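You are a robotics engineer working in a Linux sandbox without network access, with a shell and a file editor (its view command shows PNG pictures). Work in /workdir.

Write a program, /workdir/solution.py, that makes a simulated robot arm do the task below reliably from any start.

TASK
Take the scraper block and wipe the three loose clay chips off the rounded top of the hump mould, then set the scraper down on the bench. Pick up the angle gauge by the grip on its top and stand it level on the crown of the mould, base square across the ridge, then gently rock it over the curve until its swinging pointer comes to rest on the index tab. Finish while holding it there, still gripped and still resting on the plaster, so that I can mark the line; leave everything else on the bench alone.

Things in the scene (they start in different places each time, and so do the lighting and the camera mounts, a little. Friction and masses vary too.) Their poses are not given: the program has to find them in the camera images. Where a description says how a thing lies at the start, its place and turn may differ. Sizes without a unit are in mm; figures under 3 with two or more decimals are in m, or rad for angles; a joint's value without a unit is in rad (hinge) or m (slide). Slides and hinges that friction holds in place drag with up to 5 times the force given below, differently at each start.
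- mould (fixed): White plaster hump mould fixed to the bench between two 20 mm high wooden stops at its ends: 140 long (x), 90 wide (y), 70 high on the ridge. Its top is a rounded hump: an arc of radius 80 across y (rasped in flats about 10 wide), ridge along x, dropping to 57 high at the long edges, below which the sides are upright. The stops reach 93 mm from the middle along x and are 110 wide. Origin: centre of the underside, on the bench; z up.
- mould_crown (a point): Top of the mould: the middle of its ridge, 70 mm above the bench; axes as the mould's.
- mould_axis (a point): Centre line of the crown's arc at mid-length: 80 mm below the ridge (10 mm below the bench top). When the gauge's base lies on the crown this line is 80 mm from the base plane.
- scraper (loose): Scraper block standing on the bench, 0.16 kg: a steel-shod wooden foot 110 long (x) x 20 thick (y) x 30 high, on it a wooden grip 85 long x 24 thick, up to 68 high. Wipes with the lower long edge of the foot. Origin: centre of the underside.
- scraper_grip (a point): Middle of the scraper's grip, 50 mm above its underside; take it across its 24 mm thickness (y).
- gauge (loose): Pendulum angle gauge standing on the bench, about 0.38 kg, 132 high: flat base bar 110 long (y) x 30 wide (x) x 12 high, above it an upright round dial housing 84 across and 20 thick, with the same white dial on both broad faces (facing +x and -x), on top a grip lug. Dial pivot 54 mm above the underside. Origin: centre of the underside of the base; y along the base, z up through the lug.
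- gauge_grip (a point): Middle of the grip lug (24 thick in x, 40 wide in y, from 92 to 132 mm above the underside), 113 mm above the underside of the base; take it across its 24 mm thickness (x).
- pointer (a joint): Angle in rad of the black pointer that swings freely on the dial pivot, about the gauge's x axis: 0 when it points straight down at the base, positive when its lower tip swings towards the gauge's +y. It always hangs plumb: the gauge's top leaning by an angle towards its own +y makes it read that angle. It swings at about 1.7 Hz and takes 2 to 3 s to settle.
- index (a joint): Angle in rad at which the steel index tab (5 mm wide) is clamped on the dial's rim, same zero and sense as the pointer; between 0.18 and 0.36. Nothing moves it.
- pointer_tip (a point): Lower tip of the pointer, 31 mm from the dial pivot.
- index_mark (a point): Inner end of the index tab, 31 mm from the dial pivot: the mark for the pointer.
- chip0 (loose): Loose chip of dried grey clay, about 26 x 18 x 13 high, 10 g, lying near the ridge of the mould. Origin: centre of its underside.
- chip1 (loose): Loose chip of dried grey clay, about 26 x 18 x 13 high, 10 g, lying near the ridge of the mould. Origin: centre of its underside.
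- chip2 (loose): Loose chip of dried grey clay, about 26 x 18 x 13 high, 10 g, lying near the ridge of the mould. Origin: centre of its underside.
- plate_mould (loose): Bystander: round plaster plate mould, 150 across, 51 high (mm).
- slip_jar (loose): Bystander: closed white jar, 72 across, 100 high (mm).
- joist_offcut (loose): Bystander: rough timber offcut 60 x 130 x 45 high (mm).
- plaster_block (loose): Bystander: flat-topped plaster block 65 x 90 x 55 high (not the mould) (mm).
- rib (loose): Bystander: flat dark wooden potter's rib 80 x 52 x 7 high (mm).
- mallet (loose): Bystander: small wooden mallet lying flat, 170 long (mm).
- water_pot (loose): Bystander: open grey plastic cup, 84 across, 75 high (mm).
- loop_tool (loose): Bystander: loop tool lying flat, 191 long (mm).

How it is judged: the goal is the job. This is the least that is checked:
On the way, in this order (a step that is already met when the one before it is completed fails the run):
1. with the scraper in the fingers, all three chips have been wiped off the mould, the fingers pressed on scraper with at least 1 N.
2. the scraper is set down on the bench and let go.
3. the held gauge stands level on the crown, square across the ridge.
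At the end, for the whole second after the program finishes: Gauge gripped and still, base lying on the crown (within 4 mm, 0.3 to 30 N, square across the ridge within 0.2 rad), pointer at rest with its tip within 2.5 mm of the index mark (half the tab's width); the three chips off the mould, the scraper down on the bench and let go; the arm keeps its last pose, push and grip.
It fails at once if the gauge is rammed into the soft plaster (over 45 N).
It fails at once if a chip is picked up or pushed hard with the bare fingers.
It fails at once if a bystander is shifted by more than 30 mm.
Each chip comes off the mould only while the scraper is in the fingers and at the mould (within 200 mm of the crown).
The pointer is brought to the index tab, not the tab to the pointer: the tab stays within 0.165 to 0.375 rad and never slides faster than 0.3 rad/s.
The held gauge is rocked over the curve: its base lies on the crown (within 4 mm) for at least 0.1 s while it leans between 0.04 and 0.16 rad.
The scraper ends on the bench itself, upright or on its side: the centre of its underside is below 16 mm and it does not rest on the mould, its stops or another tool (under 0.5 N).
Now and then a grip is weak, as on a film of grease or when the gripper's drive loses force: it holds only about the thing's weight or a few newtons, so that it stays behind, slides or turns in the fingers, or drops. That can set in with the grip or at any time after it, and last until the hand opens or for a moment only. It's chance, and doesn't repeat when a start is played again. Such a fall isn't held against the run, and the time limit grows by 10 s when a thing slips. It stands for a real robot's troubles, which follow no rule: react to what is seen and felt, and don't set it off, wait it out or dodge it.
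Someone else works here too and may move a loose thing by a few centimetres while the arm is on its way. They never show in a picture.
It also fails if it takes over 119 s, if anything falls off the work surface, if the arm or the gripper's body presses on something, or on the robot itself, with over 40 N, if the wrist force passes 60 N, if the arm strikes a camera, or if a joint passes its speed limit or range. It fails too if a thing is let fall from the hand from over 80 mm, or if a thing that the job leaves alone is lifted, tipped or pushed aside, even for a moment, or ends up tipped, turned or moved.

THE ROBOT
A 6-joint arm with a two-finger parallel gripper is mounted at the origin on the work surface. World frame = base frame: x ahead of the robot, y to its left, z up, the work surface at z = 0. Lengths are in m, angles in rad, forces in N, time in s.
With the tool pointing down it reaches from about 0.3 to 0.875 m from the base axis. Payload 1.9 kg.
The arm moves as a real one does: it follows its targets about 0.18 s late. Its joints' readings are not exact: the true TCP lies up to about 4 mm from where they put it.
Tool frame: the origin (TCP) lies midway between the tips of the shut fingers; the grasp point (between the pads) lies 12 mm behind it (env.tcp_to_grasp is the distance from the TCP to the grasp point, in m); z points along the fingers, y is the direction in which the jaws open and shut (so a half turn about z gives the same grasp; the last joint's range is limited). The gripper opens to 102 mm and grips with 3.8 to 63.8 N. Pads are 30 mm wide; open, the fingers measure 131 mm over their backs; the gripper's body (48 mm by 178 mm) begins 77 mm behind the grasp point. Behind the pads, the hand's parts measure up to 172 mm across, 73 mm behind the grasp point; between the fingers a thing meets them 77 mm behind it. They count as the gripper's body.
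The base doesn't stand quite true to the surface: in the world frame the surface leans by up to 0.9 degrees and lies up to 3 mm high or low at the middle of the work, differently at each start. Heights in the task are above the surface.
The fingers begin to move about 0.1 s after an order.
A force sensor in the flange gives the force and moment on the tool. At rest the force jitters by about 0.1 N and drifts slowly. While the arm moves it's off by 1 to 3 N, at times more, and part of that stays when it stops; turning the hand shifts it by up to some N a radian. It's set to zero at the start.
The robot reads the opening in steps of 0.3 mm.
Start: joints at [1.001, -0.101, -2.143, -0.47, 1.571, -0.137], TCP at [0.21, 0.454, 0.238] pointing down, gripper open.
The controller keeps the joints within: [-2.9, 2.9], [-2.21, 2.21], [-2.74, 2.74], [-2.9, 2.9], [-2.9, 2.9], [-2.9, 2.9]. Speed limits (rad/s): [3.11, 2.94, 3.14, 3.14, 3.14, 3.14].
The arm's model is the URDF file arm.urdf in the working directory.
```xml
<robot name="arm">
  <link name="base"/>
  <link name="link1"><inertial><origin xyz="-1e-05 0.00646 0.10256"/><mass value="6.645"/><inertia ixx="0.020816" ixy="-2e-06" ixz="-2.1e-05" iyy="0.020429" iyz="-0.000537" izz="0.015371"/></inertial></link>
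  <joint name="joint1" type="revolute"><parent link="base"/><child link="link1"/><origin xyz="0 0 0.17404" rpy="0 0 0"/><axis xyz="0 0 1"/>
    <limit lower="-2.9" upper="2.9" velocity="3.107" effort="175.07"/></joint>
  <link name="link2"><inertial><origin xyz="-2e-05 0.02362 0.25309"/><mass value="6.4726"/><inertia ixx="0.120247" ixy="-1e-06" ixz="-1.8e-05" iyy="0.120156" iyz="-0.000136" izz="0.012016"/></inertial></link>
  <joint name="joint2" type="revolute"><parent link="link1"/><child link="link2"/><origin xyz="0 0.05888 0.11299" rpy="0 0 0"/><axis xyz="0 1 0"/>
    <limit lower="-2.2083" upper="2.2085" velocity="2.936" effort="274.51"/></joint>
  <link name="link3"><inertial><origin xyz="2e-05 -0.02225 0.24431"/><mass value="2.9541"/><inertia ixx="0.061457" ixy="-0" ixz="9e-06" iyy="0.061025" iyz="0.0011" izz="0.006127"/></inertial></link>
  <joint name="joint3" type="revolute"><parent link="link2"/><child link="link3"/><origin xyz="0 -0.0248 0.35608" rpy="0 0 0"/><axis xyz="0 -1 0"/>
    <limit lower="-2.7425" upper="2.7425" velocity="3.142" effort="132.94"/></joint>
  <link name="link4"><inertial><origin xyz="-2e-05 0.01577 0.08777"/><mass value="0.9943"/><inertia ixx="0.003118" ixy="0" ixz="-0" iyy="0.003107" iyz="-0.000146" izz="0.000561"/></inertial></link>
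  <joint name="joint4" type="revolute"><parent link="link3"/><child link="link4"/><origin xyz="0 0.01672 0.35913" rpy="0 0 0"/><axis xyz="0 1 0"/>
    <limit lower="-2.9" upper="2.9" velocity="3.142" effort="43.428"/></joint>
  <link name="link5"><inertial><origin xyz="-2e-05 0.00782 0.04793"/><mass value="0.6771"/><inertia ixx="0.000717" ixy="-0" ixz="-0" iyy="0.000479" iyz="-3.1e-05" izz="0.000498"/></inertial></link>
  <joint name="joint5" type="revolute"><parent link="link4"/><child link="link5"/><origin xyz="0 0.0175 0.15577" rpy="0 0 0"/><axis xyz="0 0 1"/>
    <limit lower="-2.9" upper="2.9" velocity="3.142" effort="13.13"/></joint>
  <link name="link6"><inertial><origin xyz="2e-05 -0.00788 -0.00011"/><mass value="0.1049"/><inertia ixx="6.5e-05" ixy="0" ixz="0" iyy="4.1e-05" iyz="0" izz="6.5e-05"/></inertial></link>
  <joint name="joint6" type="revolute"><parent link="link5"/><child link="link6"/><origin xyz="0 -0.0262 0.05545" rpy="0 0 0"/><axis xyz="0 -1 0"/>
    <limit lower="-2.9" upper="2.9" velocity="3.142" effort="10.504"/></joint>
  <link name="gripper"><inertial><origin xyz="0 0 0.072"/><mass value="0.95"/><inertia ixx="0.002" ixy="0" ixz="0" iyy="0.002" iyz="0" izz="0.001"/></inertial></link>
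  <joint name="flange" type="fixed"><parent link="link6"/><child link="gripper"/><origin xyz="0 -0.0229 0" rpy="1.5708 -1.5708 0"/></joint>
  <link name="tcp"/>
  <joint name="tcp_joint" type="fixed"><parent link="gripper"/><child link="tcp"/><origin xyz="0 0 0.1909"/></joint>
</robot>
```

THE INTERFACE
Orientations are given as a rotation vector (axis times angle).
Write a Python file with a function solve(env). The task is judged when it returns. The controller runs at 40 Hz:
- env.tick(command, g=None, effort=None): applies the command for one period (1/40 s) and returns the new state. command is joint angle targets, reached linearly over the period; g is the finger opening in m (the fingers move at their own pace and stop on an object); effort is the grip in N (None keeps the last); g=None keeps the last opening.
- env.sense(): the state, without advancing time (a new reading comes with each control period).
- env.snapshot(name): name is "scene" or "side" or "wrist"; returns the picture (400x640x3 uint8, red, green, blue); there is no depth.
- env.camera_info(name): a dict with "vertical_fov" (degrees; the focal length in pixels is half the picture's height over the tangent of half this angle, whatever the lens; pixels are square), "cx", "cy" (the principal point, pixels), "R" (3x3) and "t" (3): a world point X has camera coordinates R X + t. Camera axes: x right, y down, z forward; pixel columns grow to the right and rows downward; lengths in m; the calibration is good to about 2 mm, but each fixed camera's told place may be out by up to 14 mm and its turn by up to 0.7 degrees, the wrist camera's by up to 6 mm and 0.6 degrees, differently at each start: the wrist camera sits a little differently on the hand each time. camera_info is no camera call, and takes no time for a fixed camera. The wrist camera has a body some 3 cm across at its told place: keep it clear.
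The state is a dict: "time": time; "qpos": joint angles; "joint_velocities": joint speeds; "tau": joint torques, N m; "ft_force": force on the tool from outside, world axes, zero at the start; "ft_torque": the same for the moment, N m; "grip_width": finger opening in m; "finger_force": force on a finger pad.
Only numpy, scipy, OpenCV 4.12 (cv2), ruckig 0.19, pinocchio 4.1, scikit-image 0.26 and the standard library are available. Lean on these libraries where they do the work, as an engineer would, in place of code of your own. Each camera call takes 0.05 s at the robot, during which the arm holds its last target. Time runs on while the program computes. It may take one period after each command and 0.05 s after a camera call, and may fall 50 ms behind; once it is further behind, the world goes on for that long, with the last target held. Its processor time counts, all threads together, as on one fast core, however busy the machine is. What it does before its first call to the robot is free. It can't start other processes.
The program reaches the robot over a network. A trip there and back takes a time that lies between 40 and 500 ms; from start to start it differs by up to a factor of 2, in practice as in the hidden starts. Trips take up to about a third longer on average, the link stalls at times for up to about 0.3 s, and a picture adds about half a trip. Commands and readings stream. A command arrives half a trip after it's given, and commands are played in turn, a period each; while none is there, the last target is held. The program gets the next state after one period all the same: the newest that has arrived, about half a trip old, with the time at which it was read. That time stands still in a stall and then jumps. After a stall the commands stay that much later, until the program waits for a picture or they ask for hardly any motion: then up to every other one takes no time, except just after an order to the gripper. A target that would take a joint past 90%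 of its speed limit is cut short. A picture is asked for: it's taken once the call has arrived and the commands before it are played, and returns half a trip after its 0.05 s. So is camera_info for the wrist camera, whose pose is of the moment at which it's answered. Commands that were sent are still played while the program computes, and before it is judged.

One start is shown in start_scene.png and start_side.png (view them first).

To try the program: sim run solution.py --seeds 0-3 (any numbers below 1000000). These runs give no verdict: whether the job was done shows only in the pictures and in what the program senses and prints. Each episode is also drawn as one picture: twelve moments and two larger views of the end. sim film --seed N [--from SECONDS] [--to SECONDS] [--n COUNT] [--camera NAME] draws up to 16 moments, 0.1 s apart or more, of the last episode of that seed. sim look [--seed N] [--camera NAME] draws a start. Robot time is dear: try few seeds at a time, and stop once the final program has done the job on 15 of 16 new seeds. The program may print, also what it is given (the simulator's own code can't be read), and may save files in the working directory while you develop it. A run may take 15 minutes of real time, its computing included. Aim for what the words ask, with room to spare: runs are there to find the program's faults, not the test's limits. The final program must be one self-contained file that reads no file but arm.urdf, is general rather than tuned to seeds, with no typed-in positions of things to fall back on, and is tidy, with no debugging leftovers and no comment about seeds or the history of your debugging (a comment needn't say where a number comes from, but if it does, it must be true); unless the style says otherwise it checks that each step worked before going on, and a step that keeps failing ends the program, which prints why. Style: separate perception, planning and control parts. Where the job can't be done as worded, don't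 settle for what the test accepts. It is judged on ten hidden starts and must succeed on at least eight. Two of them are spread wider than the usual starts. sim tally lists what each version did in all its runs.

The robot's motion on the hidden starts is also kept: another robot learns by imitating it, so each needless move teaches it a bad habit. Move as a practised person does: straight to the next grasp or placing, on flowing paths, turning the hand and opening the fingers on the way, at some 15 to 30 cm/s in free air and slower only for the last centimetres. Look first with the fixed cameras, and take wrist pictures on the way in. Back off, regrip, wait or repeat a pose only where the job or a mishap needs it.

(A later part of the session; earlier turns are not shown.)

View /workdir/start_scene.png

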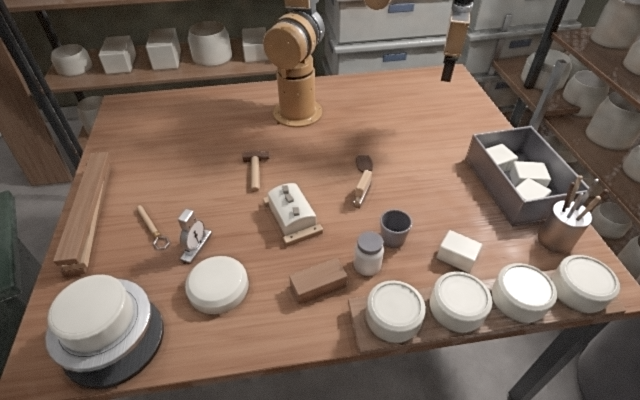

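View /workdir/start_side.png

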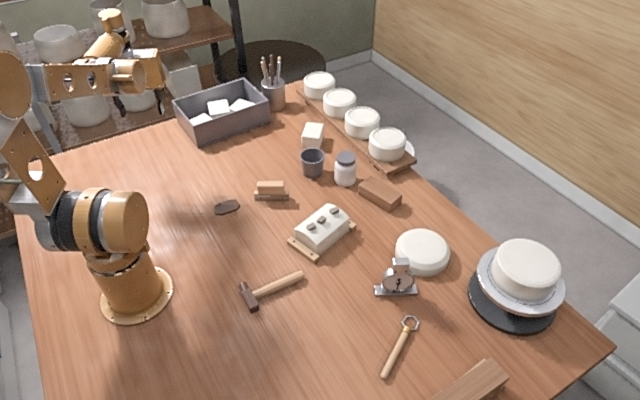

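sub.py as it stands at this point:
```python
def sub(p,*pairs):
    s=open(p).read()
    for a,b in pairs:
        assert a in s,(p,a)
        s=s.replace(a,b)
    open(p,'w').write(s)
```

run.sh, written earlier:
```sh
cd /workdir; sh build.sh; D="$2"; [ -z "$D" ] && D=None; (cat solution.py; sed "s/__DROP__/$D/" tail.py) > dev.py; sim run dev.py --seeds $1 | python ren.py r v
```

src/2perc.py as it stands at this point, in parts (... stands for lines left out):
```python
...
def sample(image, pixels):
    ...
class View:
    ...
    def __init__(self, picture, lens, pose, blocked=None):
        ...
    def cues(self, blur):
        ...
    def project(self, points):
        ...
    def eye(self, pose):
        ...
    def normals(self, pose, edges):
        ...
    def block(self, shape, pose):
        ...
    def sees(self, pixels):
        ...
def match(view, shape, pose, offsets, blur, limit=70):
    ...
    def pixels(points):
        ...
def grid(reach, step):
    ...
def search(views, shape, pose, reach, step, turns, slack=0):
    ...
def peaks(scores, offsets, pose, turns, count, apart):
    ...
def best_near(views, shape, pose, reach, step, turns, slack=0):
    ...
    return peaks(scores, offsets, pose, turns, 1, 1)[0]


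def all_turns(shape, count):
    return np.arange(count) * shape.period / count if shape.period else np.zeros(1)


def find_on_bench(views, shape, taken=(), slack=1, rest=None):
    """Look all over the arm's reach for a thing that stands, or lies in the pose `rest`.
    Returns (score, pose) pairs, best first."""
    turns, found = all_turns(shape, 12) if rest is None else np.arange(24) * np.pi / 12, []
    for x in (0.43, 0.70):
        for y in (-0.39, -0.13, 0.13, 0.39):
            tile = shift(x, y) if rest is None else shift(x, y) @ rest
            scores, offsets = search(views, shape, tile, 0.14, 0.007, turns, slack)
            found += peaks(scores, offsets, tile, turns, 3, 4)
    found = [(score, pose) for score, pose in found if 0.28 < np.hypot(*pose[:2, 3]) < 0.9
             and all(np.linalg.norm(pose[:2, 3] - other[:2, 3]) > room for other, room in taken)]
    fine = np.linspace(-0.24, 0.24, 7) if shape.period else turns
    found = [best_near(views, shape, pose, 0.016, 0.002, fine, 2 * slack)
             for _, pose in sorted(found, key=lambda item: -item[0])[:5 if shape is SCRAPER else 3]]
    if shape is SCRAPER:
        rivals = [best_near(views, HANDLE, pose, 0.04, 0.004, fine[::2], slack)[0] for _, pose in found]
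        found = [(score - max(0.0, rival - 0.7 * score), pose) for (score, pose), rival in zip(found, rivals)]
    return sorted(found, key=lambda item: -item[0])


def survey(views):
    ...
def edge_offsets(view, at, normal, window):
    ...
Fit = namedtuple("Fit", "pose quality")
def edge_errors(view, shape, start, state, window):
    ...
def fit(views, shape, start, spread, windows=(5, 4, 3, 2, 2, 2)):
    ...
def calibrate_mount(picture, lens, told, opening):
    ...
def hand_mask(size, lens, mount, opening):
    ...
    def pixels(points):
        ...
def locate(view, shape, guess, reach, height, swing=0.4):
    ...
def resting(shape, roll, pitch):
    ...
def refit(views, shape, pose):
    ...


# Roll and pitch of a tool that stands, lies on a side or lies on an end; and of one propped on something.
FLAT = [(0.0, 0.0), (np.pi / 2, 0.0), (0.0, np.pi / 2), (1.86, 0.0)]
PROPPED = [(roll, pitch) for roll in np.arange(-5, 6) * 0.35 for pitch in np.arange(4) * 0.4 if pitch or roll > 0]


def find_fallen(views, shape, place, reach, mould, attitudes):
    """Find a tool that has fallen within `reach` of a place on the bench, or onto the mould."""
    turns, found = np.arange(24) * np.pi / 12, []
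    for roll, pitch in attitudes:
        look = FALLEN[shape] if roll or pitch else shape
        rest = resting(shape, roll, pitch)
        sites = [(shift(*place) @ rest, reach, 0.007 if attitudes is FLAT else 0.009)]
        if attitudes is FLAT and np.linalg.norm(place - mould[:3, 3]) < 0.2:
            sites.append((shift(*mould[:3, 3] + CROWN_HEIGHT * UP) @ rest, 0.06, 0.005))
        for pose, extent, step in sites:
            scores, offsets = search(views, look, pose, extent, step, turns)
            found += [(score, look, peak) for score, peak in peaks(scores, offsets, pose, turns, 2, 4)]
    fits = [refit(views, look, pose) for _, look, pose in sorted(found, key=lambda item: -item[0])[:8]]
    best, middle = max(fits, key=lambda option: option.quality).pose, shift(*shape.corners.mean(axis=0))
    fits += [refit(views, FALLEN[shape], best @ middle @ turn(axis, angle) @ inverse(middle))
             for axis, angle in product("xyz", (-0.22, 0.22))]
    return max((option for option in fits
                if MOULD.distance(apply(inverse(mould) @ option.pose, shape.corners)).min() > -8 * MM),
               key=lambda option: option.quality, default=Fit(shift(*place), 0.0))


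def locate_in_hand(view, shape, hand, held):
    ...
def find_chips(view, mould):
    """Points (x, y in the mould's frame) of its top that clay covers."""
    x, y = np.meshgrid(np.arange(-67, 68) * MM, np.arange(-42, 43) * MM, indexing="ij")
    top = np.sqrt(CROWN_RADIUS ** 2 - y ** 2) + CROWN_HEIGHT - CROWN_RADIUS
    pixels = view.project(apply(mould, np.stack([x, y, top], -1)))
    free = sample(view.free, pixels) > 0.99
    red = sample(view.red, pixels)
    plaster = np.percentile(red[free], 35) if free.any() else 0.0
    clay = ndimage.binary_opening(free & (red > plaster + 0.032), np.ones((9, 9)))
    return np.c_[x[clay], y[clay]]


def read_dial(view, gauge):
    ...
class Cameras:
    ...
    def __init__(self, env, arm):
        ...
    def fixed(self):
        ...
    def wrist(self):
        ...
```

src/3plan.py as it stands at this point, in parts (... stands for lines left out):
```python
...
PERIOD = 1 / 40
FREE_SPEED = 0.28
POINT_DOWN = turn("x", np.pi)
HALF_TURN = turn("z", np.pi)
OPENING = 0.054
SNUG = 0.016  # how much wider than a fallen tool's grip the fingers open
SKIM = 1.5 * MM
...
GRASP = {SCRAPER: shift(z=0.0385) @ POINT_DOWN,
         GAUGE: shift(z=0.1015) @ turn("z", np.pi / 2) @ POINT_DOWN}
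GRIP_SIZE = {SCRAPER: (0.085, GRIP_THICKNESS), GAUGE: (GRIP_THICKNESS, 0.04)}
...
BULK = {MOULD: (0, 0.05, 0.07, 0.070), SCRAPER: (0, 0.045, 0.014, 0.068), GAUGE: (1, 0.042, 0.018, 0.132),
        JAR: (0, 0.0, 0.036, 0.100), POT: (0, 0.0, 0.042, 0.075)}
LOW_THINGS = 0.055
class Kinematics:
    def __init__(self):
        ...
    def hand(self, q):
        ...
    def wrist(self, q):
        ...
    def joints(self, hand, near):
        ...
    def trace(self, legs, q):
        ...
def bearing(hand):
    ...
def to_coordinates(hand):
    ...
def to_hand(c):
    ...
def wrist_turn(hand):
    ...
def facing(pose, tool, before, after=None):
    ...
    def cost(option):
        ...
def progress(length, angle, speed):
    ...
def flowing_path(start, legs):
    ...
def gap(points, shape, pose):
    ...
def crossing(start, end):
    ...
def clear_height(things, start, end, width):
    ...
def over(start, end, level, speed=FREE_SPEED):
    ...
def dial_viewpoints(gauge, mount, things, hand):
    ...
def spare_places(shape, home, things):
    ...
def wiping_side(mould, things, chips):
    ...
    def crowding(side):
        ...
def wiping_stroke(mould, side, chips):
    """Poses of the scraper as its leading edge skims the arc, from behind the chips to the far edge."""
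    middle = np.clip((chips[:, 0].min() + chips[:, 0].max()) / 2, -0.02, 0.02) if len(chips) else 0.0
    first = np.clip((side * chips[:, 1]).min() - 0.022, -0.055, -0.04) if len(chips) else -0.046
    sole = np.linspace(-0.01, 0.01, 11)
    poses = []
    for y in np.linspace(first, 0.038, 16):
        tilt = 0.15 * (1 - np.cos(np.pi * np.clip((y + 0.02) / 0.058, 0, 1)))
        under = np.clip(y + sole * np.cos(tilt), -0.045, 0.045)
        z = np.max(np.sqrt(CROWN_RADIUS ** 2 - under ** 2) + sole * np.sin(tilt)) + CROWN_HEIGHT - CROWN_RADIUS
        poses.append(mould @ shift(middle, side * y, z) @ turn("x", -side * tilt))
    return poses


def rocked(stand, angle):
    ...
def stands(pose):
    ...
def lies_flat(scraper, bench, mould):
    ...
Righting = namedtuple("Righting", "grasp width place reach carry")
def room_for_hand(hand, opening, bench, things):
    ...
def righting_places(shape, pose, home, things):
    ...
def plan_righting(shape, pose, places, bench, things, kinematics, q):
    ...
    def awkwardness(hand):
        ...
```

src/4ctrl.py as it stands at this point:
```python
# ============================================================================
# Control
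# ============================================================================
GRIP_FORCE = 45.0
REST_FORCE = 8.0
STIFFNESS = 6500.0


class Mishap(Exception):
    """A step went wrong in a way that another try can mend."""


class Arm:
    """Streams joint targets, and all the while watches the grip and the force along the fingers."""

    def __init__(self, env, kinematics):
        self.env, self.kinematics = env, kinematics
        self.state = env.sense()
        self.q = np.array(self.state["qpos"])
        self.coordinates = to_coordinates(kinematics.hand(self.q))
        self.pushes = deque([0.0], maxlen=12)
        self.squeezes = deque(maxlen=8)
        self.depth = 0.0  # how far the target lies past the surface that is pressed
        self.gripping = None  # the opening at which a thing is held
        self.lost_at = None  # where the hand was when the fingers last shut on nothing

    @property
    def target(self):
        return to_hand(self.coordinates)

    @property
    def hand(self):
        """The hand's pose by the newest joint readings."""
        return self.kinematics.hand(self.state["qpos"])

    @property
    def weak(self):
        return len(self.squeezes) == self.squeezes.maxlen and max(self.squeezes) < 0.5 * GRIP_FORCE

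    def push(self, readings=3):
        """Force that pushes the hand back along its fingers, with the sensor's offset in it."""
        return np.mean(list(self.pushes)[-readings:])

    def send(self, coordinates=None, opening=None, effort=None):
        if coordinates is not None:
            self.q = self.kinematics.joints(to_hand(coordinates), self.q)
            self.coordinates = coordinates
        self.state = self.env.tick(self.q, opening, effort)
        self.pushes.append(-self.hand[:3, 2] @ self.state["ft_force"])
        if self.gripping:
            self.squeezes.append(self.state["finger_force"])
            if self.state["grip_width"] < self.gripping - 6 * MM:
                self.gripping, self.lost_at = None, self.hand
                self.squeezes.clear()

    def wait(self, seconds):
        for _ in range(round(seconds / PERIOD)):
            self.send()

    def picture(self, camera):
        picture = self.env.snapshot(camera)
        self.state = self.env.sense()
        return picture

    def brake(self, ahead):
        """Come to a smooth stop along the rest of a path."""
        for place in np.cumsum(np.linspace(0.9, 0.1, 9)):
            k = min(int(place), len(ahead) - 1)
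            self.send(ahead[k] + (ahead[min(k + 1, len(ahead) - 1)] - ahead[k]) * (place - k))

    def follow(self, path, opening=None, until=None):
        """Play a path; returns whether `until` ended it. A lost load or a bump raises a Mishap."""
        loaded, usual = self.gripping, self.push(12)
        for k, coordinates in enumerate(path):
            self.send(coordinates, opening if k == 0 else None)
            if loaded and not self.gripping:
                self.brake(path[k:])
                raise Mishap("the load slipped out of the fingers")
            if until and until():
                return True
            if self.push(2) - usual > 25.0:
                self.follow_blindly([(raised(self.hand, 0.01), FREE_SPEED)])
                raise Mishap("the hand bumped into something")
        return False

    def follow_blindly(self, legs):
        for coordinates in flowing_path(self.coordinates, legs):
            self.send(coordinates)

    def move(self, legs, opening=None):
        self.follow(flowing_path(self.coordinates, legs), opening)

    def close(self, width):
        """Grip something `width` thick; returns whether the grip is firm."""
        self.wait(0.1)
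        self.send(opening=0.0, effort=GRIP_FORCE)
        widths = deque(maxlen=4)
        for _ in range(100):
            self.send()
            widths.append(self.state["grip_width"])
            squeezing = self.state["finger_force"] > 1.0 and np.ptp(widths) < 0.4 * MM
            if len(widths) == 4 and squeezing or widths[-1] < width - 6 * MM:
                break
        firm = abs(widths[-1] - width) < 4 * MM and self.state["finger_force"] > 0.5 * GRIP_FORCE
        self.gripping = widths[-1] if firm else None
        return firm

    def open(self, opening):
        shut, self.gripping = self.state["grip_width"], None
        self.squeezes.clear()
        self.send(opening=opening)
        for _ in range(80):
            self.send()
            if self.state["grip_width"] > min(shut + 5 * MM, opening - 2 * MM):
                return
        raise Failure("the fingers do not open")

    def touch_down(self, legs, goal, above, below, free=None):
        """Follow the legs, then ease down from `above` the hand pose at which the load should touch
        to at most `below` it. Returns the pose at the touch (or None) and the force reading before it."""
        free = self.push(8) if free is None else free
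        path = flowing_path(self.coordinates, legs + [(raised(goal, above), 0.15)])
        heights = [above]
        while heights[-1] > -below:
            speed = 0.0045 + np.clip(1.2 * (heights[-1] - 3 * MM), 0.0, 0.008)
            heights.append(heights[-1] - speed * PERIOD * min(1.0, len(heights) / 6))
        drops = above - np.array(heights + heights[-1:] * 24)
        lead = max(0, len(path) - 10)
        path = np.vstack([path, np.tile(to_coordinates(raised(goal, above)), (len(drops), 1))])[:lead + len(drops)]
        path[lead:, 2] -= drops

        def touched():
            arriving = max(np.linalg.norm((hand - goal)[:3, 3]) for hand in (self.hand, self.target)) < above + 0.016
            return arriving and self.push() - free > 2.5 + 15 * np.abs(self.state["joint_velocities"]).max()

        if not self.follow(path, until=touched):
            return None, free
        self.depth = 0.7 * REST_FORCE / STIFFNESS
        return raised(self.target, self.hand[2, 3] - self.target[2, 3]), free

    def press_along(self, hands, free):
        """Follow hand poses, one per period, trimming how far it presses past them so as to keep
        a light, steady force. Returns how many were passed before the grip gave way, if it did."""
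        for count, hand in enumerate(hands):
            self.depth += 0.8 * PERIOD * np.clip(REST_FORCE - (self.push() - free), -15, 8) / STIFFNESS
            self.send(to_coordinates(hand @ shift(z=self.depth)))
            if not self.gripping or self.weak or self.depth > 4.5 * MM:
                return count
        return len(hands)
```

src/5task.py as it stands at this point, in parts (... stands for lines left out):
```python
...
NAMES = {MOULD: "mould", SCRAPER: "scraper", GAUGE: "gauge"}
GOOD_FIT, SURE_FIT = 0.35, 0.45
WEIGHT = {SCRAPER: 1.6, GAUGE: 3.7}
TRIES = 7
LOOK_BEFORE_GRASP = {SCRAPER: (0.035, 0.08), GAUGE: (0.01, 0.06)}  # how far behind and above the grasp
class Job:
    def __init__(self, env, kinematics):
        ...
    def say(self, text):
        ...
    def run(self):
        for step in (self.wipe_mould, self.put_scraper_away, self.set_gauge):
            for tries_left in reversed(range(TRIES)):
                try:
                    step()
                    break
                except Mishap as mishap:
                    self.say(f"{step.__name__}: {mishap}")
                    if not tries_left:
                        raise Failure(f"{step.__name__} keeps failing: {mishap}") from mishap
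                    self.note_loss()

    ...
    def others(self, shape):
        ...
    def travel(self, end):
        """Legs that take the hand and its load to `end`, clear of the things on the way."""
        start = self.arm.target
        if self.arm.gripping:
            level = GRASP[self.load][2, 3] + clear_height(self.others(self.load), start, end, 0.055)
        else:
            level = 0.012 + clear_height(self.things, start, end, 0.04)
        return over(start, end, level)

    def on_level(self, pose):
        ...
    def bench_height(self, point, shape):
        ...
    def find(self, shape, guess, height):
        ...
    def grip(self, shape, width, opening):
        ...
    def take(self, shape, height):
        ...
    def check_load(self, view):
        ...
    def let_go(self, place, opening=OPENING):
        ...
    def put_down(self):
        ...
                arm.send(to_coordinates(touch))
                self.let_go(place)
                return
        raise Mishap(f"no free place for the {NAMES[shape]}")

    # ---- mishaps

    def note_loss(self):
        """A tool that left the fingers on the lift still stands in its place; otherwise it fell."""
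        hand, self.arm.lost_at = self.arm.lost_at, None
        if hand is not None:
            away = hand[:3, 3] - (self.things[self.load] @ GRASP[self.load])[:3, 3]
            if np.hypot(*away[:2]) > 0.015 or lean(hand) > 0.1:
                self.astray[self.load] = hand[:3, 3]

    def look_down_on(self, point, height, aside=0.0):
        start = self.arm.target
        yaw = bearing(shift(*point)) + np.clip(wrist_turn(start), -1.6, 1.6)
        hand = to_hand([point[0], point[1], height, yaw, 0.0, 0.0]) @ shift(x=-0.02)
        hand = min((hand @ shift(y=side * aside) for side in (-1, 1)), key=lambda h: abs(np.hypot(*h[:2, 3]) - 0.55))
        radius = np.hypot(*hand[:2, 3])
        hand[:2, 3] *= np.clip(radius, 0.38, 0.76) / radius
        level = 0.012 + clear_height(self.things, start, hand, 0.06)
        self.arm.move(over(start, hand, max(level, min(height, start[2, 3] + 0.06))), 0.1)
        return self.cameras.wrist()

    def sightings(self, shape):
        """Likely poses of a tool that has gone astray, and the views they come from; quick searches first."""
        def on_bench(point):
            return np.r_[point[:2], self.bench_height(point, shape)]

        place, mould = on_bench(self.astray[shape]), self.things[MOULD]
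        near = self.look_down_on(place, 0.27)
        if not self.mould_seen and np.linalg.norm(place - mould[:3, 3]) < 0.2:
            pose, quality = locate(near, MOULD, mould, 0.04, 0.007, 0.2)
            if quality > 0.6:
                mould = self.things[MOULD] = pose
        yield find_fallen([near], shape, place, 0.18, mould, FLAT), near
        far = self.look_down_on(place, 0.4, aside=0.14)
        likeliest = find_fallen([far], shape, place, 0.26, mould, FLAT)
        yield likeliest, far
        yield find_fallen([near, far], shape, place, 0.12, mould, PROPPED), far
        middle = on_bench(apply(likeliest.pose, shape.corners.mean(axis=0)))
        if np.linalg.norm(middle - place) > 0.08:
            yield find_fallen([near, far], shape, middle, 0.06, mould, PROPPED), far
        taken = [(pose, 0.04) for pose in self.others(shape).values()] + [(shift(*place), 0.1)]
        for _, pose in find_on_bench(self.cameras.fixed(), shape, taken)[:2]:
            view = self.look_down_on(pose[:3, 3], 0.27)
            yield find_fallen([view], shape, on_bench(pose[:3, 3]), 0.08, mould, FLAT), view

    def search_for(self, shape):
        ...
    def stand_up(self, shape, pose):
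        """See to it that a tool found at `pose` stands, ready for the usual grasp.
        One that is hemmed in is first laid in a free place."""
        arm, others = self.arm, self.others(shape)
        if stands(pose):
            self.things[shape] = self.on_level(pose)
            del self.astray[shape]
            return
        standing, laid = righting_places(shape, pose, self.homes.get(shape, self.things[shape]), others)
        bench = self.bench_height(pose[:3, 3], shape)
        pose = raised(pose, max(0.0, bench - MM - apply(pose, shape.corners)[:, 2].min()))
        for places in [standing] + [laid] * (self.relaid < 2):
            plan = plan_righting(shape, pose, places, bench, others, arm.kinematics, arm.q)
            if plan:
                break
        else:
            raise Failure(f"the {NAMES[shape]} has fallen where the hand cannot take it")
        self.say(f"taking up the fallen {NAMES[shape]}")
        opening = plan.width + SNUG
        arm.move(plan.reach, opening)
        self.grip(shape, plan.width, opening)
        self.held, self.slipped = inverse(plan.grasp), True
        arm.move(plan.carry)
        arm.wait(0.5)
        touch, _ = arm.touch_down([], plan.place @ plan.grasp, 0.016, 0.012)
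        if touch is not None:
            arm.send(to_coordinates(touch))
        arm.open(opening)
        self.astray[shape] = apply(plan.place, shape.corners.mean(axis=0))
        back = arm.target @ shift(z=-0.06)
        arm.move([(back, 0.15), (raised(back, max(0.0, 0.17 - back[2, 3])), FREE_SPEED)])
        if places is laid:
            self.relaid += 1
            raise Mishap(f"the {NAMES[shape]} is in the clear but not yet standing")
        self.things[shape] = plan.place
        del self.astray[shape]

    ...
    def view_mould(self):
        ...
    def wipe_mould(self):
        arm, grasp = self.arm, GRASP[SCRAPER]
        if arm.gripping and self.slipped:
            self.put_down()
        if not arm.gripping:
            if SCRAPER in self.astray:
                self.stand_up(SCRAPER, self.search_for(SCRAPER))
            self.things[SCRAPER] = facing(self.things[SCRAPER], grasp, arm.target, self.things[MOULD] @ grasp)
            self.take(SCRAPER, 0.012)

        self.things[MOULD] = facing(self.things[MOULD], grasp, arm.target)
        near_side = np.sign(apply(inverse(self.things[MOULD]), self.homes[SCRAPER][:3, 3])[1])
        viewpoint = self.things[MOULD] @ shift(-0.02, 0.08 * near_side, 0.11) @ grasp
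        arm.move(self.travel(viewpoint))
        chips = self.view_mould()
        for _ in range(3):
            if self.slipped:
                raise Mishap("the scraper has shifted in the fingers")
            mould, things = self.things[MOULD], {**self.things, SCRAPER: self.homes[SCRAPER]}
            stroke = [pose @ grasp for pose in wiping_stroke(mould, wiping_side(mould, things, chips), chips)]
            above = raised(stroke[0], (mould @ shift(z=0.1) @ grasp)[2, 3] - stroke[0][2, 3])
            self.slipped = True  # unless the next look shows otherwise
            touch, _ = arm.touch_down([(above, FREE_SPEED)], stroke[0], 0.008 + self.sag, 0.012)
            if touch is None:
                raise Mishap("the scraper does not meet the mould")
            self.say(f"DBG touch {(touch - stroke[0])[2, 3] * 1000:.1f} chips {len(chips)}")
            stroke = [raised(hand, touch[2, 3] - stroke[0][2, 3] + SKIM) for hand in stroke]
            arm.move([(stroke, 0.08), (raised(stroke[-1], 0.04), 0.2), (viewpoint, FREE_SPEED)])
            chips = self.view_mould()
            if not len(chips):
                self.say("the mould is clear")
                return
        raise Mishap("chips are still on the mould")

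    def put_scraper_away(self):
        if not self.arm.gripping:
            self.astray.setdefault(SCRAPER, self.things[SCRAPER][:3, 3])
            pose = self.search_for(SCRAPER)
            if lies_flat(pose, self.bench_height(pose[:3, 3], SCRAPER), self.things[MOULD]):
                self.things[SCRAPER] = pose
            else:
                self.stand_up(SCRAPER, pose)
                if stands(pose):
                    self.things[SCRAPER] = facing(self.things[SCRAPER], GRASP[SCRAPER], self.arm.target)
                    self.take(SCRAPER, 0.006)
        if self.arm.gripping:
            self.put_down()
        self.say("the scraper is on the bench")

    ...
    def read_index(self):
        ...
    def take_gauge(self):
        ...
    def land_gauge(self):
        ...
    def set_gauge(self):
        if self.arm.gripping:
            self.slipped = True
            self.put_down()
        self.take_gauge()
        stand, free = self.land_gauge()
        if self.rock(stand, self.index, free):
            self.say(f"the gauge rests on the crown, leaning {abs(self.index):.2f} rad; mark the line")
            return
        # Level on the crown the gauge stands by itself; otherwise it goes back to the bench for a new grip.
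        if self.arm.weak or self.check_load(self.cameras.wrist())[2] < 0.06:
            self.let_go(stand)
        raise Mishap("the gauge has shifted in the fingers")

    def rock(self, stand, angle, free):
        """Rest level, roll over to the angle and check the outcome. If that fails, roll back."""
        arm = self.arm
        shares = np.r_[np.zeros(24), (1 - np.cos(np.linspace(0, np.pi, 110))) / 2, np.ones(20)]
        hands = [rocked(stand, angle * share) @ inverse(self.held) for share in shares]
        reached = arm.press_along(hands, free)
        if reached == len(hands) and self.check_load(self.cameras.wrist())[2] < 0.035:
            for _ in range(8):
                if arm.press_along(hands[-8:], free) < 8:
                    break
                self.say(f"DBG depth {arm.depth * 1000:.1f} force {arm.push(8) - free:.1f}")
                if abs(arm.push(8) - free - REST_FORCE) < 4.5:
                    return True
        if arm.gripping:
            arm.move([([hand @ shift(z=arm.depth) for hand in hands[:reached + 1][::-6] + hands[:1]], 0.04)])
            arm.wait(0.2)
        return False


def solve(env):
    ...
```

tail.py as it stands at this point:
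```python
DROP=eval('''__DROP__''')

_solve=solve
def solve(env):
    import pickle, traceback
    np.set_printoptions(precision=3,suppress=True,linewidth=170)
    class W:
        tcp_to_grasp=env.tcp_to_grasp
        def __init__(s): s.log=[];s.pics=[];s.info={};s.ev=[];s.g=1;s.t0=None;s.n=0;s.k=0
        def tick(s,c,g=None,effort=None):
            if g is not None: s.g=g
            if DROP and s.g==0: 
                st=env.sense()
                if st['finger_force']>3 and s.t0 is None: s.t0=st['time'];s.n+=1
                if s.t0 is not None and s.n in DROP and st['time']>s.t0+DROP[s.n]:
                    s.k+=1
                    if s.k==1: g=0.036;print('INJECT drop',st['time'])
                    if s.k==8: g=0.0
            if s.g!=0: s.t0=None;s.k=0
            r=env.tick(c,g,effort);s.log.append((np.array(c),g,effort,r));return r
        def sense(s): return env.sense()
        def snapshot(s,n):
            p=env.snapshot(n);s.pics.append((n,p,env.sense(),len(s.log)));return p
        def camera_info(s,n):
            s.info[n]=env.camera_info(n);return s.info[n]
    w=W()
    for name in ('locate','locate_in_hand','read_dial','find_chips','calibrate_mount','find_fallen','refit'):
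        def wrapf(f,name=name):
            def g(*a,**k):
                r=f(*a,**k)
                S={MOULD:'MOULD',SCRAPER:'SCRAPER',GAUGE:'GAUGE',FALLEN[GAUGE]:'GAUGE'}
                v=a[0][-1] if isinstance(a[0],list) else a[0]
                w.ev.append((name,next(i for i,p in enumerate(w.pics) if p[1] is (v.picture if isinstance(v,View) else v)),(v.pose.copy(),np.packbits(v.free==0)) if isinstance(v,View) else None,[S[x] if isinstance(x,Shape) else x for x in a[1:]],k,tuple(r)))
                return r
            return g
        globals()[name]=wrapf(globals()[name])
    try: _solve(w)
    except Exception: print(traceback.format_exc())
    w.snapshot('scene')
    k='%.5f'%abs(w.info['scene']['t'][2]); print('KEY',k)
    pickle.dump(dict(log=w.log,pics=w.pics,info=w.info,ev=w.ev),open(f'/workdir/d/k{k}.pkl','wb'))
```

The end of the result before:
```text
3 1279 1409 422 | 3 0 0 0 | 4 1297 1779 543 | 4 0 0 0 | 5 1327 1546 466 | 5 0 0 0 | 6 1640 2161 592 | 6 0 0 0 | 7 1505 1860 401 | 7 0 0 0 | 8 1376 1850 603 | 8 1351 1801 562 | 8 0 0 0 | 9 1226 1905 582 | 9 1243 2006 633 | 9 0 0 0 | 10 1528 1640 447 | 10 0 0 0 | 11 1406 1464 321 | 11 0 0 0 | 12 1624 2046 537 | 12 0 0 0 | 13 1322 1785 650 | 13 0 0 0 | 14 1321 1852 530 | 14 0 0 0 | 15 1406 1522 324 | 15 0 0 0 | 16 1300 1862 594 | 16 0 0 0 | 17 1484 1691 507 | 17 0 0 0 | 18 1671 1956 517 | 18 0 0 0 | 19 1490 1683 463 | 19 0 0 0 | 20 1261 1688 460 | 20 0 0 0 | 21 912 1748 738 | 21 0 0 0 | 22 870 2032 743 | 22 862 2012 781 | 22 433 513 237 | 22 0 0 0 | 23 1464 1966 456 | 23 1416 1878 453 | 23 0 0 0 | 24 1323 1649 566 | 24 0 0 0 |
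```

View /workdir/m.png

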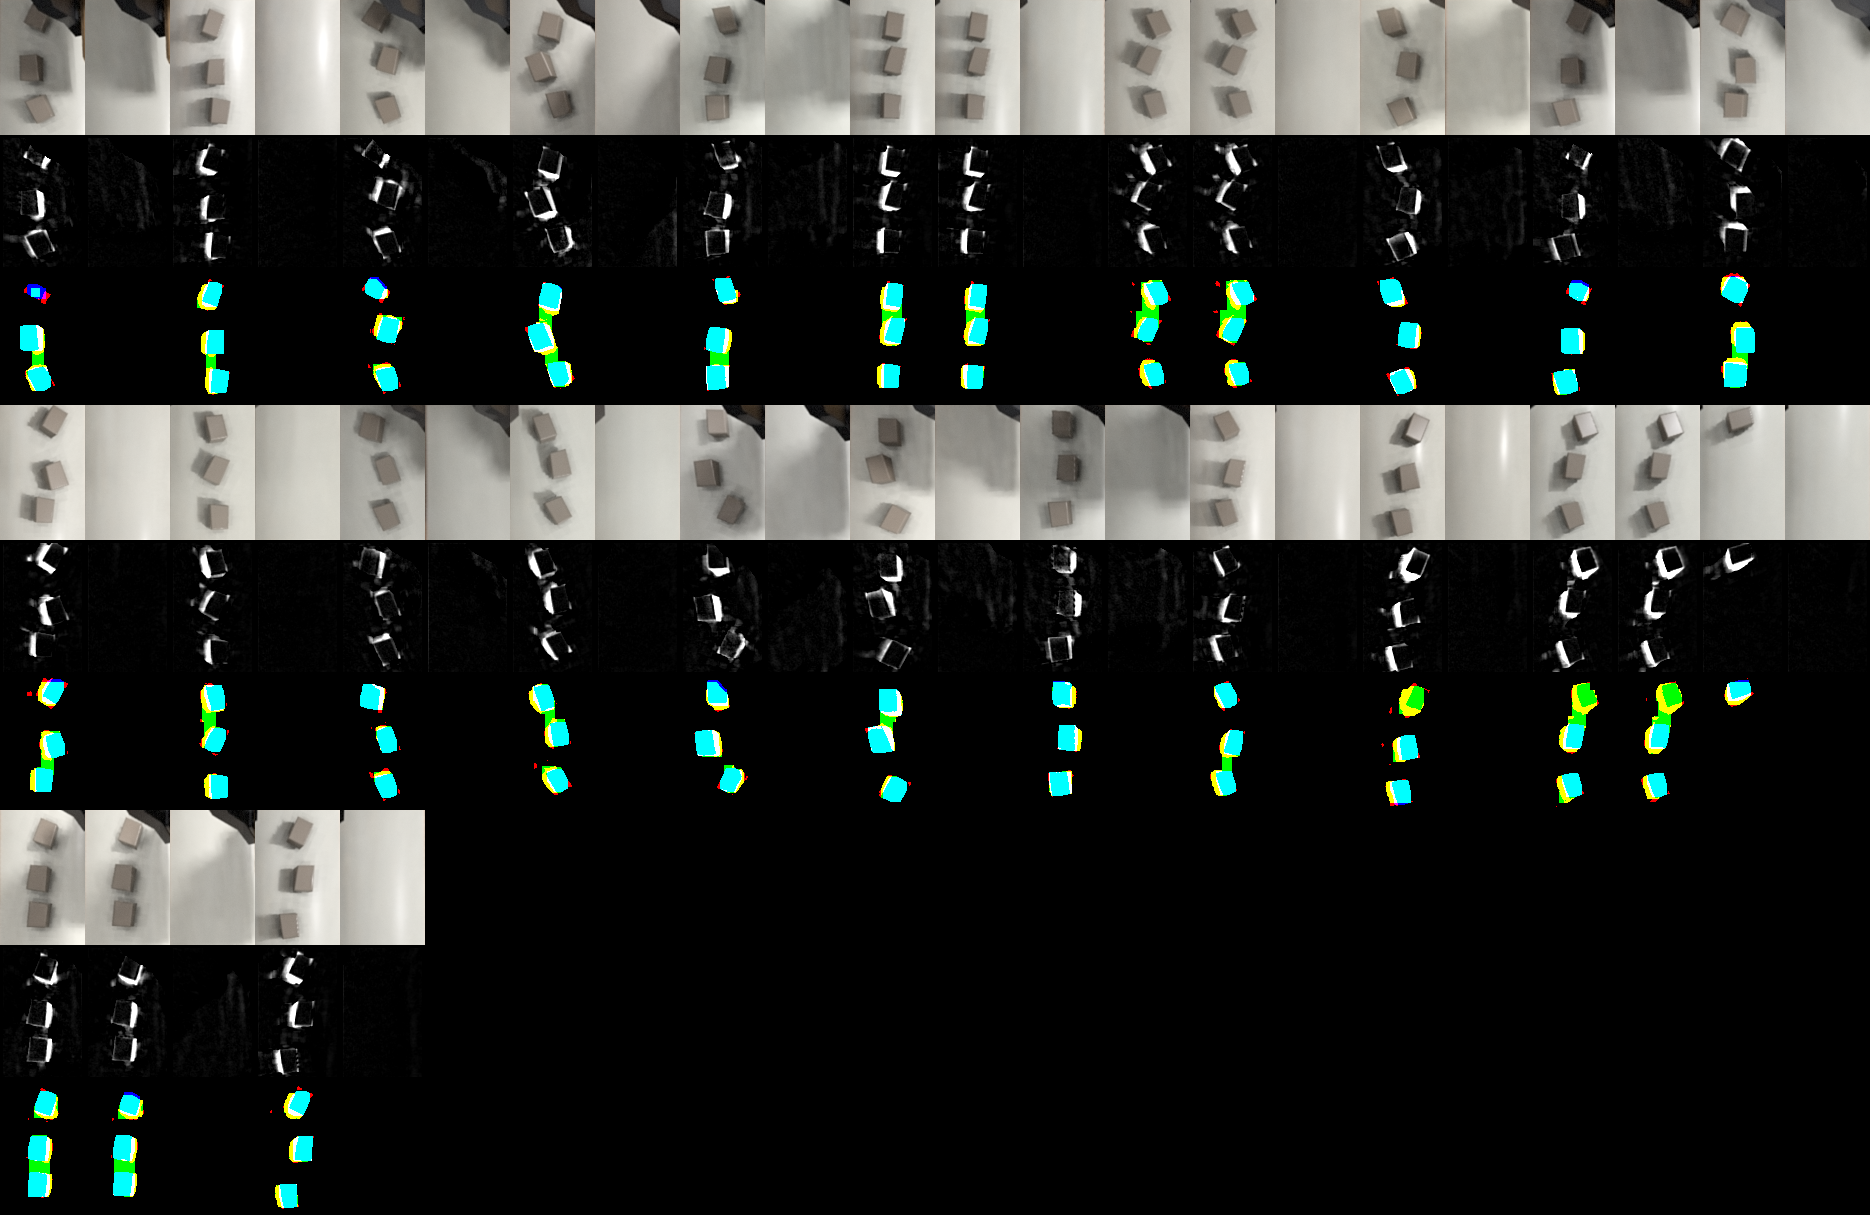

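```bash
cd /workdir && python - <<'EOF'
from sub import sub
sub('src/2perc.py',('''    """Points (x, y in the mould's frame) of its top that clay covers."""''','''    """Points (x, y in the mould's frame) of its top that clay covers. Clay is redder
    than plaster; where glare bleaches a chip, its dark sides still outline it."""'''),
('''    clay = ndimage.binary_opening(free & (red > plaster + 0.032), np.ones((9, 9)))
''','''    reddish = free & (red > plaster + 0.032)
    lines = ndimage.black_tophat(np.log(sample(view.light, pixels) + 8), 9) > 0.12
    outlined = ndimage.binary_closing(ndimage.binary_erosion(free, iterations=3) & (reddish | lines), np.ones((15, 15)))
    clay = ndimage.binary_opening(reddish | outlined, np.ones((9, 9)))
'''),
('''def find_on_bench(views, shape, taken=(), slack=1, rest=None):
    """Look all over the arm's reach for a thing that stands, or lies in the pose `rest`.
    Returns (score, pose) pairs, best first."""
    turns, found = all_turns(shape, 12) if rest is None else np.arange(24) * np.pi / 12, []
    for x in (0.43, 0.70):
        for y in (-0.39, -0.13, 0.13, 0.39):
            tile = shift(x, y) if rest is None else shift(x, y) @ rest
            scores, offsets = search(views, shape, tile, 0.14, 0.007, turns, slack)
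            found += peaks(scores, offsets, tile, turns, 3, 4)
''','''def find_on_bench(views, shape, taken=(), slack=1):
    """Look all over the arm's reach for a standing thing, away from the (pose, radius) pairs in `taken`.
    Returns (score, pose) pairs, best first."""
    turns, found = all_turns(shape, 12), []
    for tile in (shift(x, y) for x in (0.43, 0.70) for y in (-0.39, -0.13, 0.13, 0.39)):
        scores, offsets = search(views, shape, tile, 0.14, 0.007, turns, slack)
        found += peaks(scores, offsets, tile, turns, 3, 4)
'''),
('''def find_fallen(views, shape, place, reach, mould, attitudes):
    """Find a tool that has fallen within `reach` of a place on the bench, or onto the mould."""
    turns, found = np.arange(24) * np.pi / 12, []
''','''def find_fallen(views, shape, place, reach, things, attitudes):
    """Find a tool that has fallen within `reach` of a place on the bench, or onto the mould."""
    def possible(pose):
        middle = apply(pose, shape.corners.mean(axis=0))
        return (MOULD.distance(apply(inverse(mould) @ pose, shape.core)).min() > -12 * MM
                and all(np.linalg.norm(middle[:2] - things[other][:2, 3]) > 0.04 for other in (JAR, POT)))

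    mould, turns, found = things[MOULD], np.arange(24) * np.pi / 12, []
'''),
('''peaks(scores, offsets, pose, turns, 2, 4)]
    fits = [refit(views, look, pose) for _, look, pose in sorted(found, key=lambda item: -item[0])[:8]]
    best, middle = max(fits, key=lambda option: option.quality).pose, shift(*shape.corners.mean(axis=0))
    fits += [refit(views, FALLEN[shape], best @ middle @ turn(axis, angle) @ inverse(middle))
             for axis, angle in product("xyz", (-0.22, 0.22))]
    return max((option for option in fits
                if MOULD.distance(apply(inverse(mould) @ option.pose, shape.corners)).min() > -8 * MM),
               key=lambda option: option.quality, default=Fit(shift(*place), 0.0))
''','''peaks(scores, offsets, pose, turns, 4, 4)
                      if possible(peak)]

    def best_of(fits):
        return max((option for option in fits if possible(option.pose)),
                   key=lambda option: option.quality, default=Fit(shift(*place), 0.0))

    best = best_of(refit(views, look, pose) for _, look, pose in sorted(found, key=lambda item: -item[0])[:8])
    middle = shift(*shape.corners.mean(axis=0))
    return best_of([best] + [refit(views, FALLEN[shape], best.pose @ middle @ turn(axis, angle) @ inverse(middle))
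                             for axis, angle in product("xyz", (-0.22, 0.22))])
'''))
sub('src/3plan.py',('''    middle = np.clip((chips[:, 0].min() + chips[:, 0].max()) / 2, -0.02, 0.02) if len(chips) else 0.0
''','''    middle = np.median([chips[:, 0].max() - 0.053, 0.0, chips[:, 0].min() + 0.053]) if len(chips) else 0.0
'''))
sub('src/4ctrl.py',('''        """Play a path; returns whether `until` ended it. A lost load or a bump raises a Mishap."""
        loaded, usual = self.gripping, self.push(12)
''','''        """Play a path; returns whether `until` ended it. A lost load, a bump,
        or a grip that goes weak while the load is only just lifted raises a Mishap."""
        loaded, firm, usual = self.gripping, not self.weak, self.push(12)
'''),
('''            if until and until():
''','''            if firm and self.weak and self.just_gripped and np.hypot(*(coordinates - path[0])[:2]) < 0.03:
                self.brake(path[k:])
                raise Mishap("the grip has gone weak")
            if until and until():
'''),
('''        loaded, firm, usual = self.gripping, not self.weak, self.push(12)
''','''        loaded, usual = self.gripping, self.push(12)
        lifting, self.just_gripped = self.just_gripped, False
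'''),
('if firm and self.weak and self.just_gripped and','if lifting and self.weak and'),
('''        self.gripping = widths[-1] if firm else None
''','''        self.gripping, self.just_gripped = widths[-1] if firm else None, firm
'''),
('''        self.lost_at = None  #''','''        self.just_gripped = False
        self.lost_at = None  #'''),
('0.0, 0.008)','0.0, 0.0055)'))
sub('src/5task.py',('''        start = self.arm.target
        if self.arm.gripping:
''','''        start = self.arm.target
        if np.hypot(*(end - start)[:2, 3]) < 0.01 and abs(wrap(heading(end) - heading(start))) < 0.2:
            return [(end, FREE_SPEED)]
        if self.arm.gripping:
'''),
('''                    self.note_loss()''','''                    self.take_stock()'''),
('''    def note_loss(self):
        """A tool that left the fingers on the lift still stands in its place; otherwise it fell."""
''','''    def take_stock(self):
        """A tool that is still held will be gripped afresh. One that left the fingers
        on the lift still stands in its place; otherwise it fell."""
        self.slipped = True
'''),
('''        if arm.gripping and self.slipped:
''','''        if arm.gripping:
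'''),
('''            self.slipped = True  # unless the next look shows otherwise
''',''),
('''            self.slipped = True
            self.put_down()''','''            self.put_down()'''),
('''        self.held, self.slipped = inverse(plan.grasp), True
''','''        self.held = inverse(plan.grasp)
'''),
('''    def look_down_on(self, point, height, aside=0.0):
        start = self.arm.target
        yaw = bearing(shift(*point)) + np.clip(wrist_turn(start), -1.6, 1.6)
''','''    def look_down_on(self, point, height, aside=0.0, crosswise=False):
        """A wrist view of a point; `crosswise` turns the long side of the picture by a quarter."""
        start, spin = self.arm.target, np.clip(wrist_turn(self.arm.target), -1.6, 1.6)
        yaw = bearing(shift(*point)) + spin - crosswise * np.copysign(np.pi / 2, spin)
'''),
('aside=0.14)','aside=0.1, crosswise=True)'),
('''        place, mould = on_bench(self.astray[shape]), self.things[MOULD]
''','''        place, things = on_bench(self.astray[shape]), self.things
'''),
('''place - mould[:3, 3]) < 0.2:
            pose, quality = locate(near, MOULD, mould,''','''place - things[MOULD][:3, 3]) < 0.2:
            pose, quality = locate(near, MOULD, things[MOULD],'''),
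('mould = self.things[MOULD] = pose','things[MOULD] = pose'))
s=open('src/5task.py').read().replace(', mould, FLAT)',', things, FLAT)').replace(', mould, PROPPED)',', things, PROPPED)')
open('src/5task.py','w').write(s)
s=open('tail.py').read()
s=s.replace("st['time']>s.t0+DROP[s.n]:","st['time']>s.t0+abs(DROP[s.n]):").replace("""                    if s.k==1: g=0.036;print('INJECT drop',st['time'])
""","""                    if s.k==1 and DROP[s.n]<0: g=0.0;effort=3.8;print('INJECT weak',st['time'])
                    elif s.k==1: g=0.036;print('INJECT drop',st['time'])
""").replace("[S[x] if isinstance(x,Shape) else x for x in a[1:]]","[S[x] if isinstance(x,Shape) else (x[MOULD] if isinstance(x,dict) else x) for x in a[1:]]")
open('tail.py','w').write(s)
EOF
sh run.sh 24 '{2:8.7}';  sh run.sh 25 '{1:-0.1,3:-8.0}'; sh run.sh 26 '{1:-6.0,3:-0.1}'
```

```text
seed 24: ran (2.73 s, 0.06 s of it while the program computed)
  peaks (forces smoothed over 0.04 s; joint_speed as a share of its limit): {'wrist_N': 0.03, 'joint_speed': 0.0}
  printed:
    Traceback (most recent call last):
      File "/workdir/dev.py", line 1592, in solve
        try: _solve(w)
             ~~~~~~^^^
      File "/workdir/dev.py", line 1552, in solve
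        Job(env, kinematics).run()
        ~~~^^^^^^^^^^^^^^^^^
      File "/workdir/dev.py", line 1158, in __init__
        self.cameras = Cameras(env, self.arm)
                       ~~~~~~~^^^^^^^^^^^^^^^
      File "/workdir/dev.py", line 670, in __init__
        mount, quality = calibrate_mount(picture, self.told["wrist"], self.mount, arm.state["grip_width"])
                         ~~~~~~~~~~~~~~~^^^^^^^^^^^^^^^^^^^^^^^^^^^^^^^^^^^^^^^^^^^^^^^^^^^^^^^^^^^^^^^^^^
      File "/workdir/dev.py", line 1588, in g
        w.ev.append((name,next(i for i,p in enumerate(w.pics) if p[1] is (v.picture if isinstance(v,View) else v)),(v.pose.copy(),np.packbits(v.free==0)) if isinstance(v,View) else None,[S[x] if isinstance(x,Shape) else (x[MOULD] if isinstance(x,dict) else x) for x in a[1:]],k,tuple(r)))
                                                                                                                                                                                                                             ~^^^^^^^
    KeyError: <program.Shape object at 0x7f641373de80>
    
1 run
seed 25: ran (2.69 s, 0.09 s of it while the program computed)
  peaks (forces smoothed over 0.04 s; joint_speed as a share of its limit): {'wrist_N': 0.02, 'joint_speed': 0.0}
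  printed:
    Traceback (most recent call last):
      File "/workdir/dev.py", line 1592, in solve
        try: _solve(w)
             ~~~~~~^^^
      File "/workdir/dev.py", line 1552, in solve
        Job(env, kinematics).run()
        ~~~^^^^^^^^^^^^^^^^^
      File "/workdir/dev.py", line 1158, in __init__
        self.cameras = Cameras(env, self.arm)
                       ~~~~~~~^^^^^^^^^^^^^^^
      File "/workdir/dev.py", line 670, in __init__
        mount, quality = calibrate_mount(picture, self.told["wrist"], self.mount, arm.state["grip_width"])
                         ~~~~~~~~~~~~~~~^^^^^^^^^^^^^^^^^^^^^^^^^^^^^^^^^^^^^^^^^^^^^^^^^^^^^^^^^^^^^^^^^^
      File "/workdir/dev.py", line 1588, in g
        w.ev.append((name,next(i for i,p in enumerate(w.pics) if p[1] is (v.picture if isinstance(v,View) else v)),(v.pose.copy(),np.packbits(v.free==0)) if isinstance(v,View) else None,[S[x] if isinstance(x,Shape) else (x[MOULD] if isinstance(x,dict) else x) for x in a[1:]],k,tuple(r)))
                                                                                                                                                                                                                             ~^^^^^^^
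    KeyError: <program.Shape object at 0x7fc126d39e80>
    
1 run
seed 26: ran (2.2 s, 0.06 s of it while the program computed)
  peaks (forces smoothed over 0.04 s; joint_speed as a share of its limit): {'wrist_N': 0.02, 'joint_speed': 0.0}
  printed:
    Traceback (most recent call last):
      File "/workdir/dev.py", line 1592, in solve
        try: _solve(w)
             ~~~~~~^^^
      File "/workdir/dev.py", line 1552, in solve
        Job(env, kinematics).run()
        ~~~^^^^^^^^^^^^^^^^^
      File "/workdir/dev.py", line 1158, in __init__
        self.cameras = Cameras(env, self.arm)
                       ~~~~~~~^^^^^^^^^^^^^^^
      File "/workdir/dev.py", line 670, in __init__
        mount, quality = calibrate_mount(picture, self.told["wrist"], self.mount, arm.state["grip_width"])
                         ~~~~~~~~~~~~~~~^^^^^^^^^^^^^^^^^^^^^^^^^^^^^^^^^^^^^^^^^^^^^^^^^^^^^^^^^^^^^^^^^^
      File "/workdir/dev.py", line 1588, in g
        w.ev.append((name,next(i for i,p in enumerate(w.pics) if p[1] is (v.picture if isinstance(v,View) else v)),(v.pose.copy(),np.packbits(v.free==0)) if isinstance(v,View) else None,[S[x] if isinstance(x,Shape) else (x[MOULD] if isinstance(x,dict) else x) for x in a[1:]],k,tuple(r)))
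                                                                                                                                                                                                                             ~^^^^^^^
    KeyError: <program.Shape object at 0x7f2808dede80>
    
1 run
```

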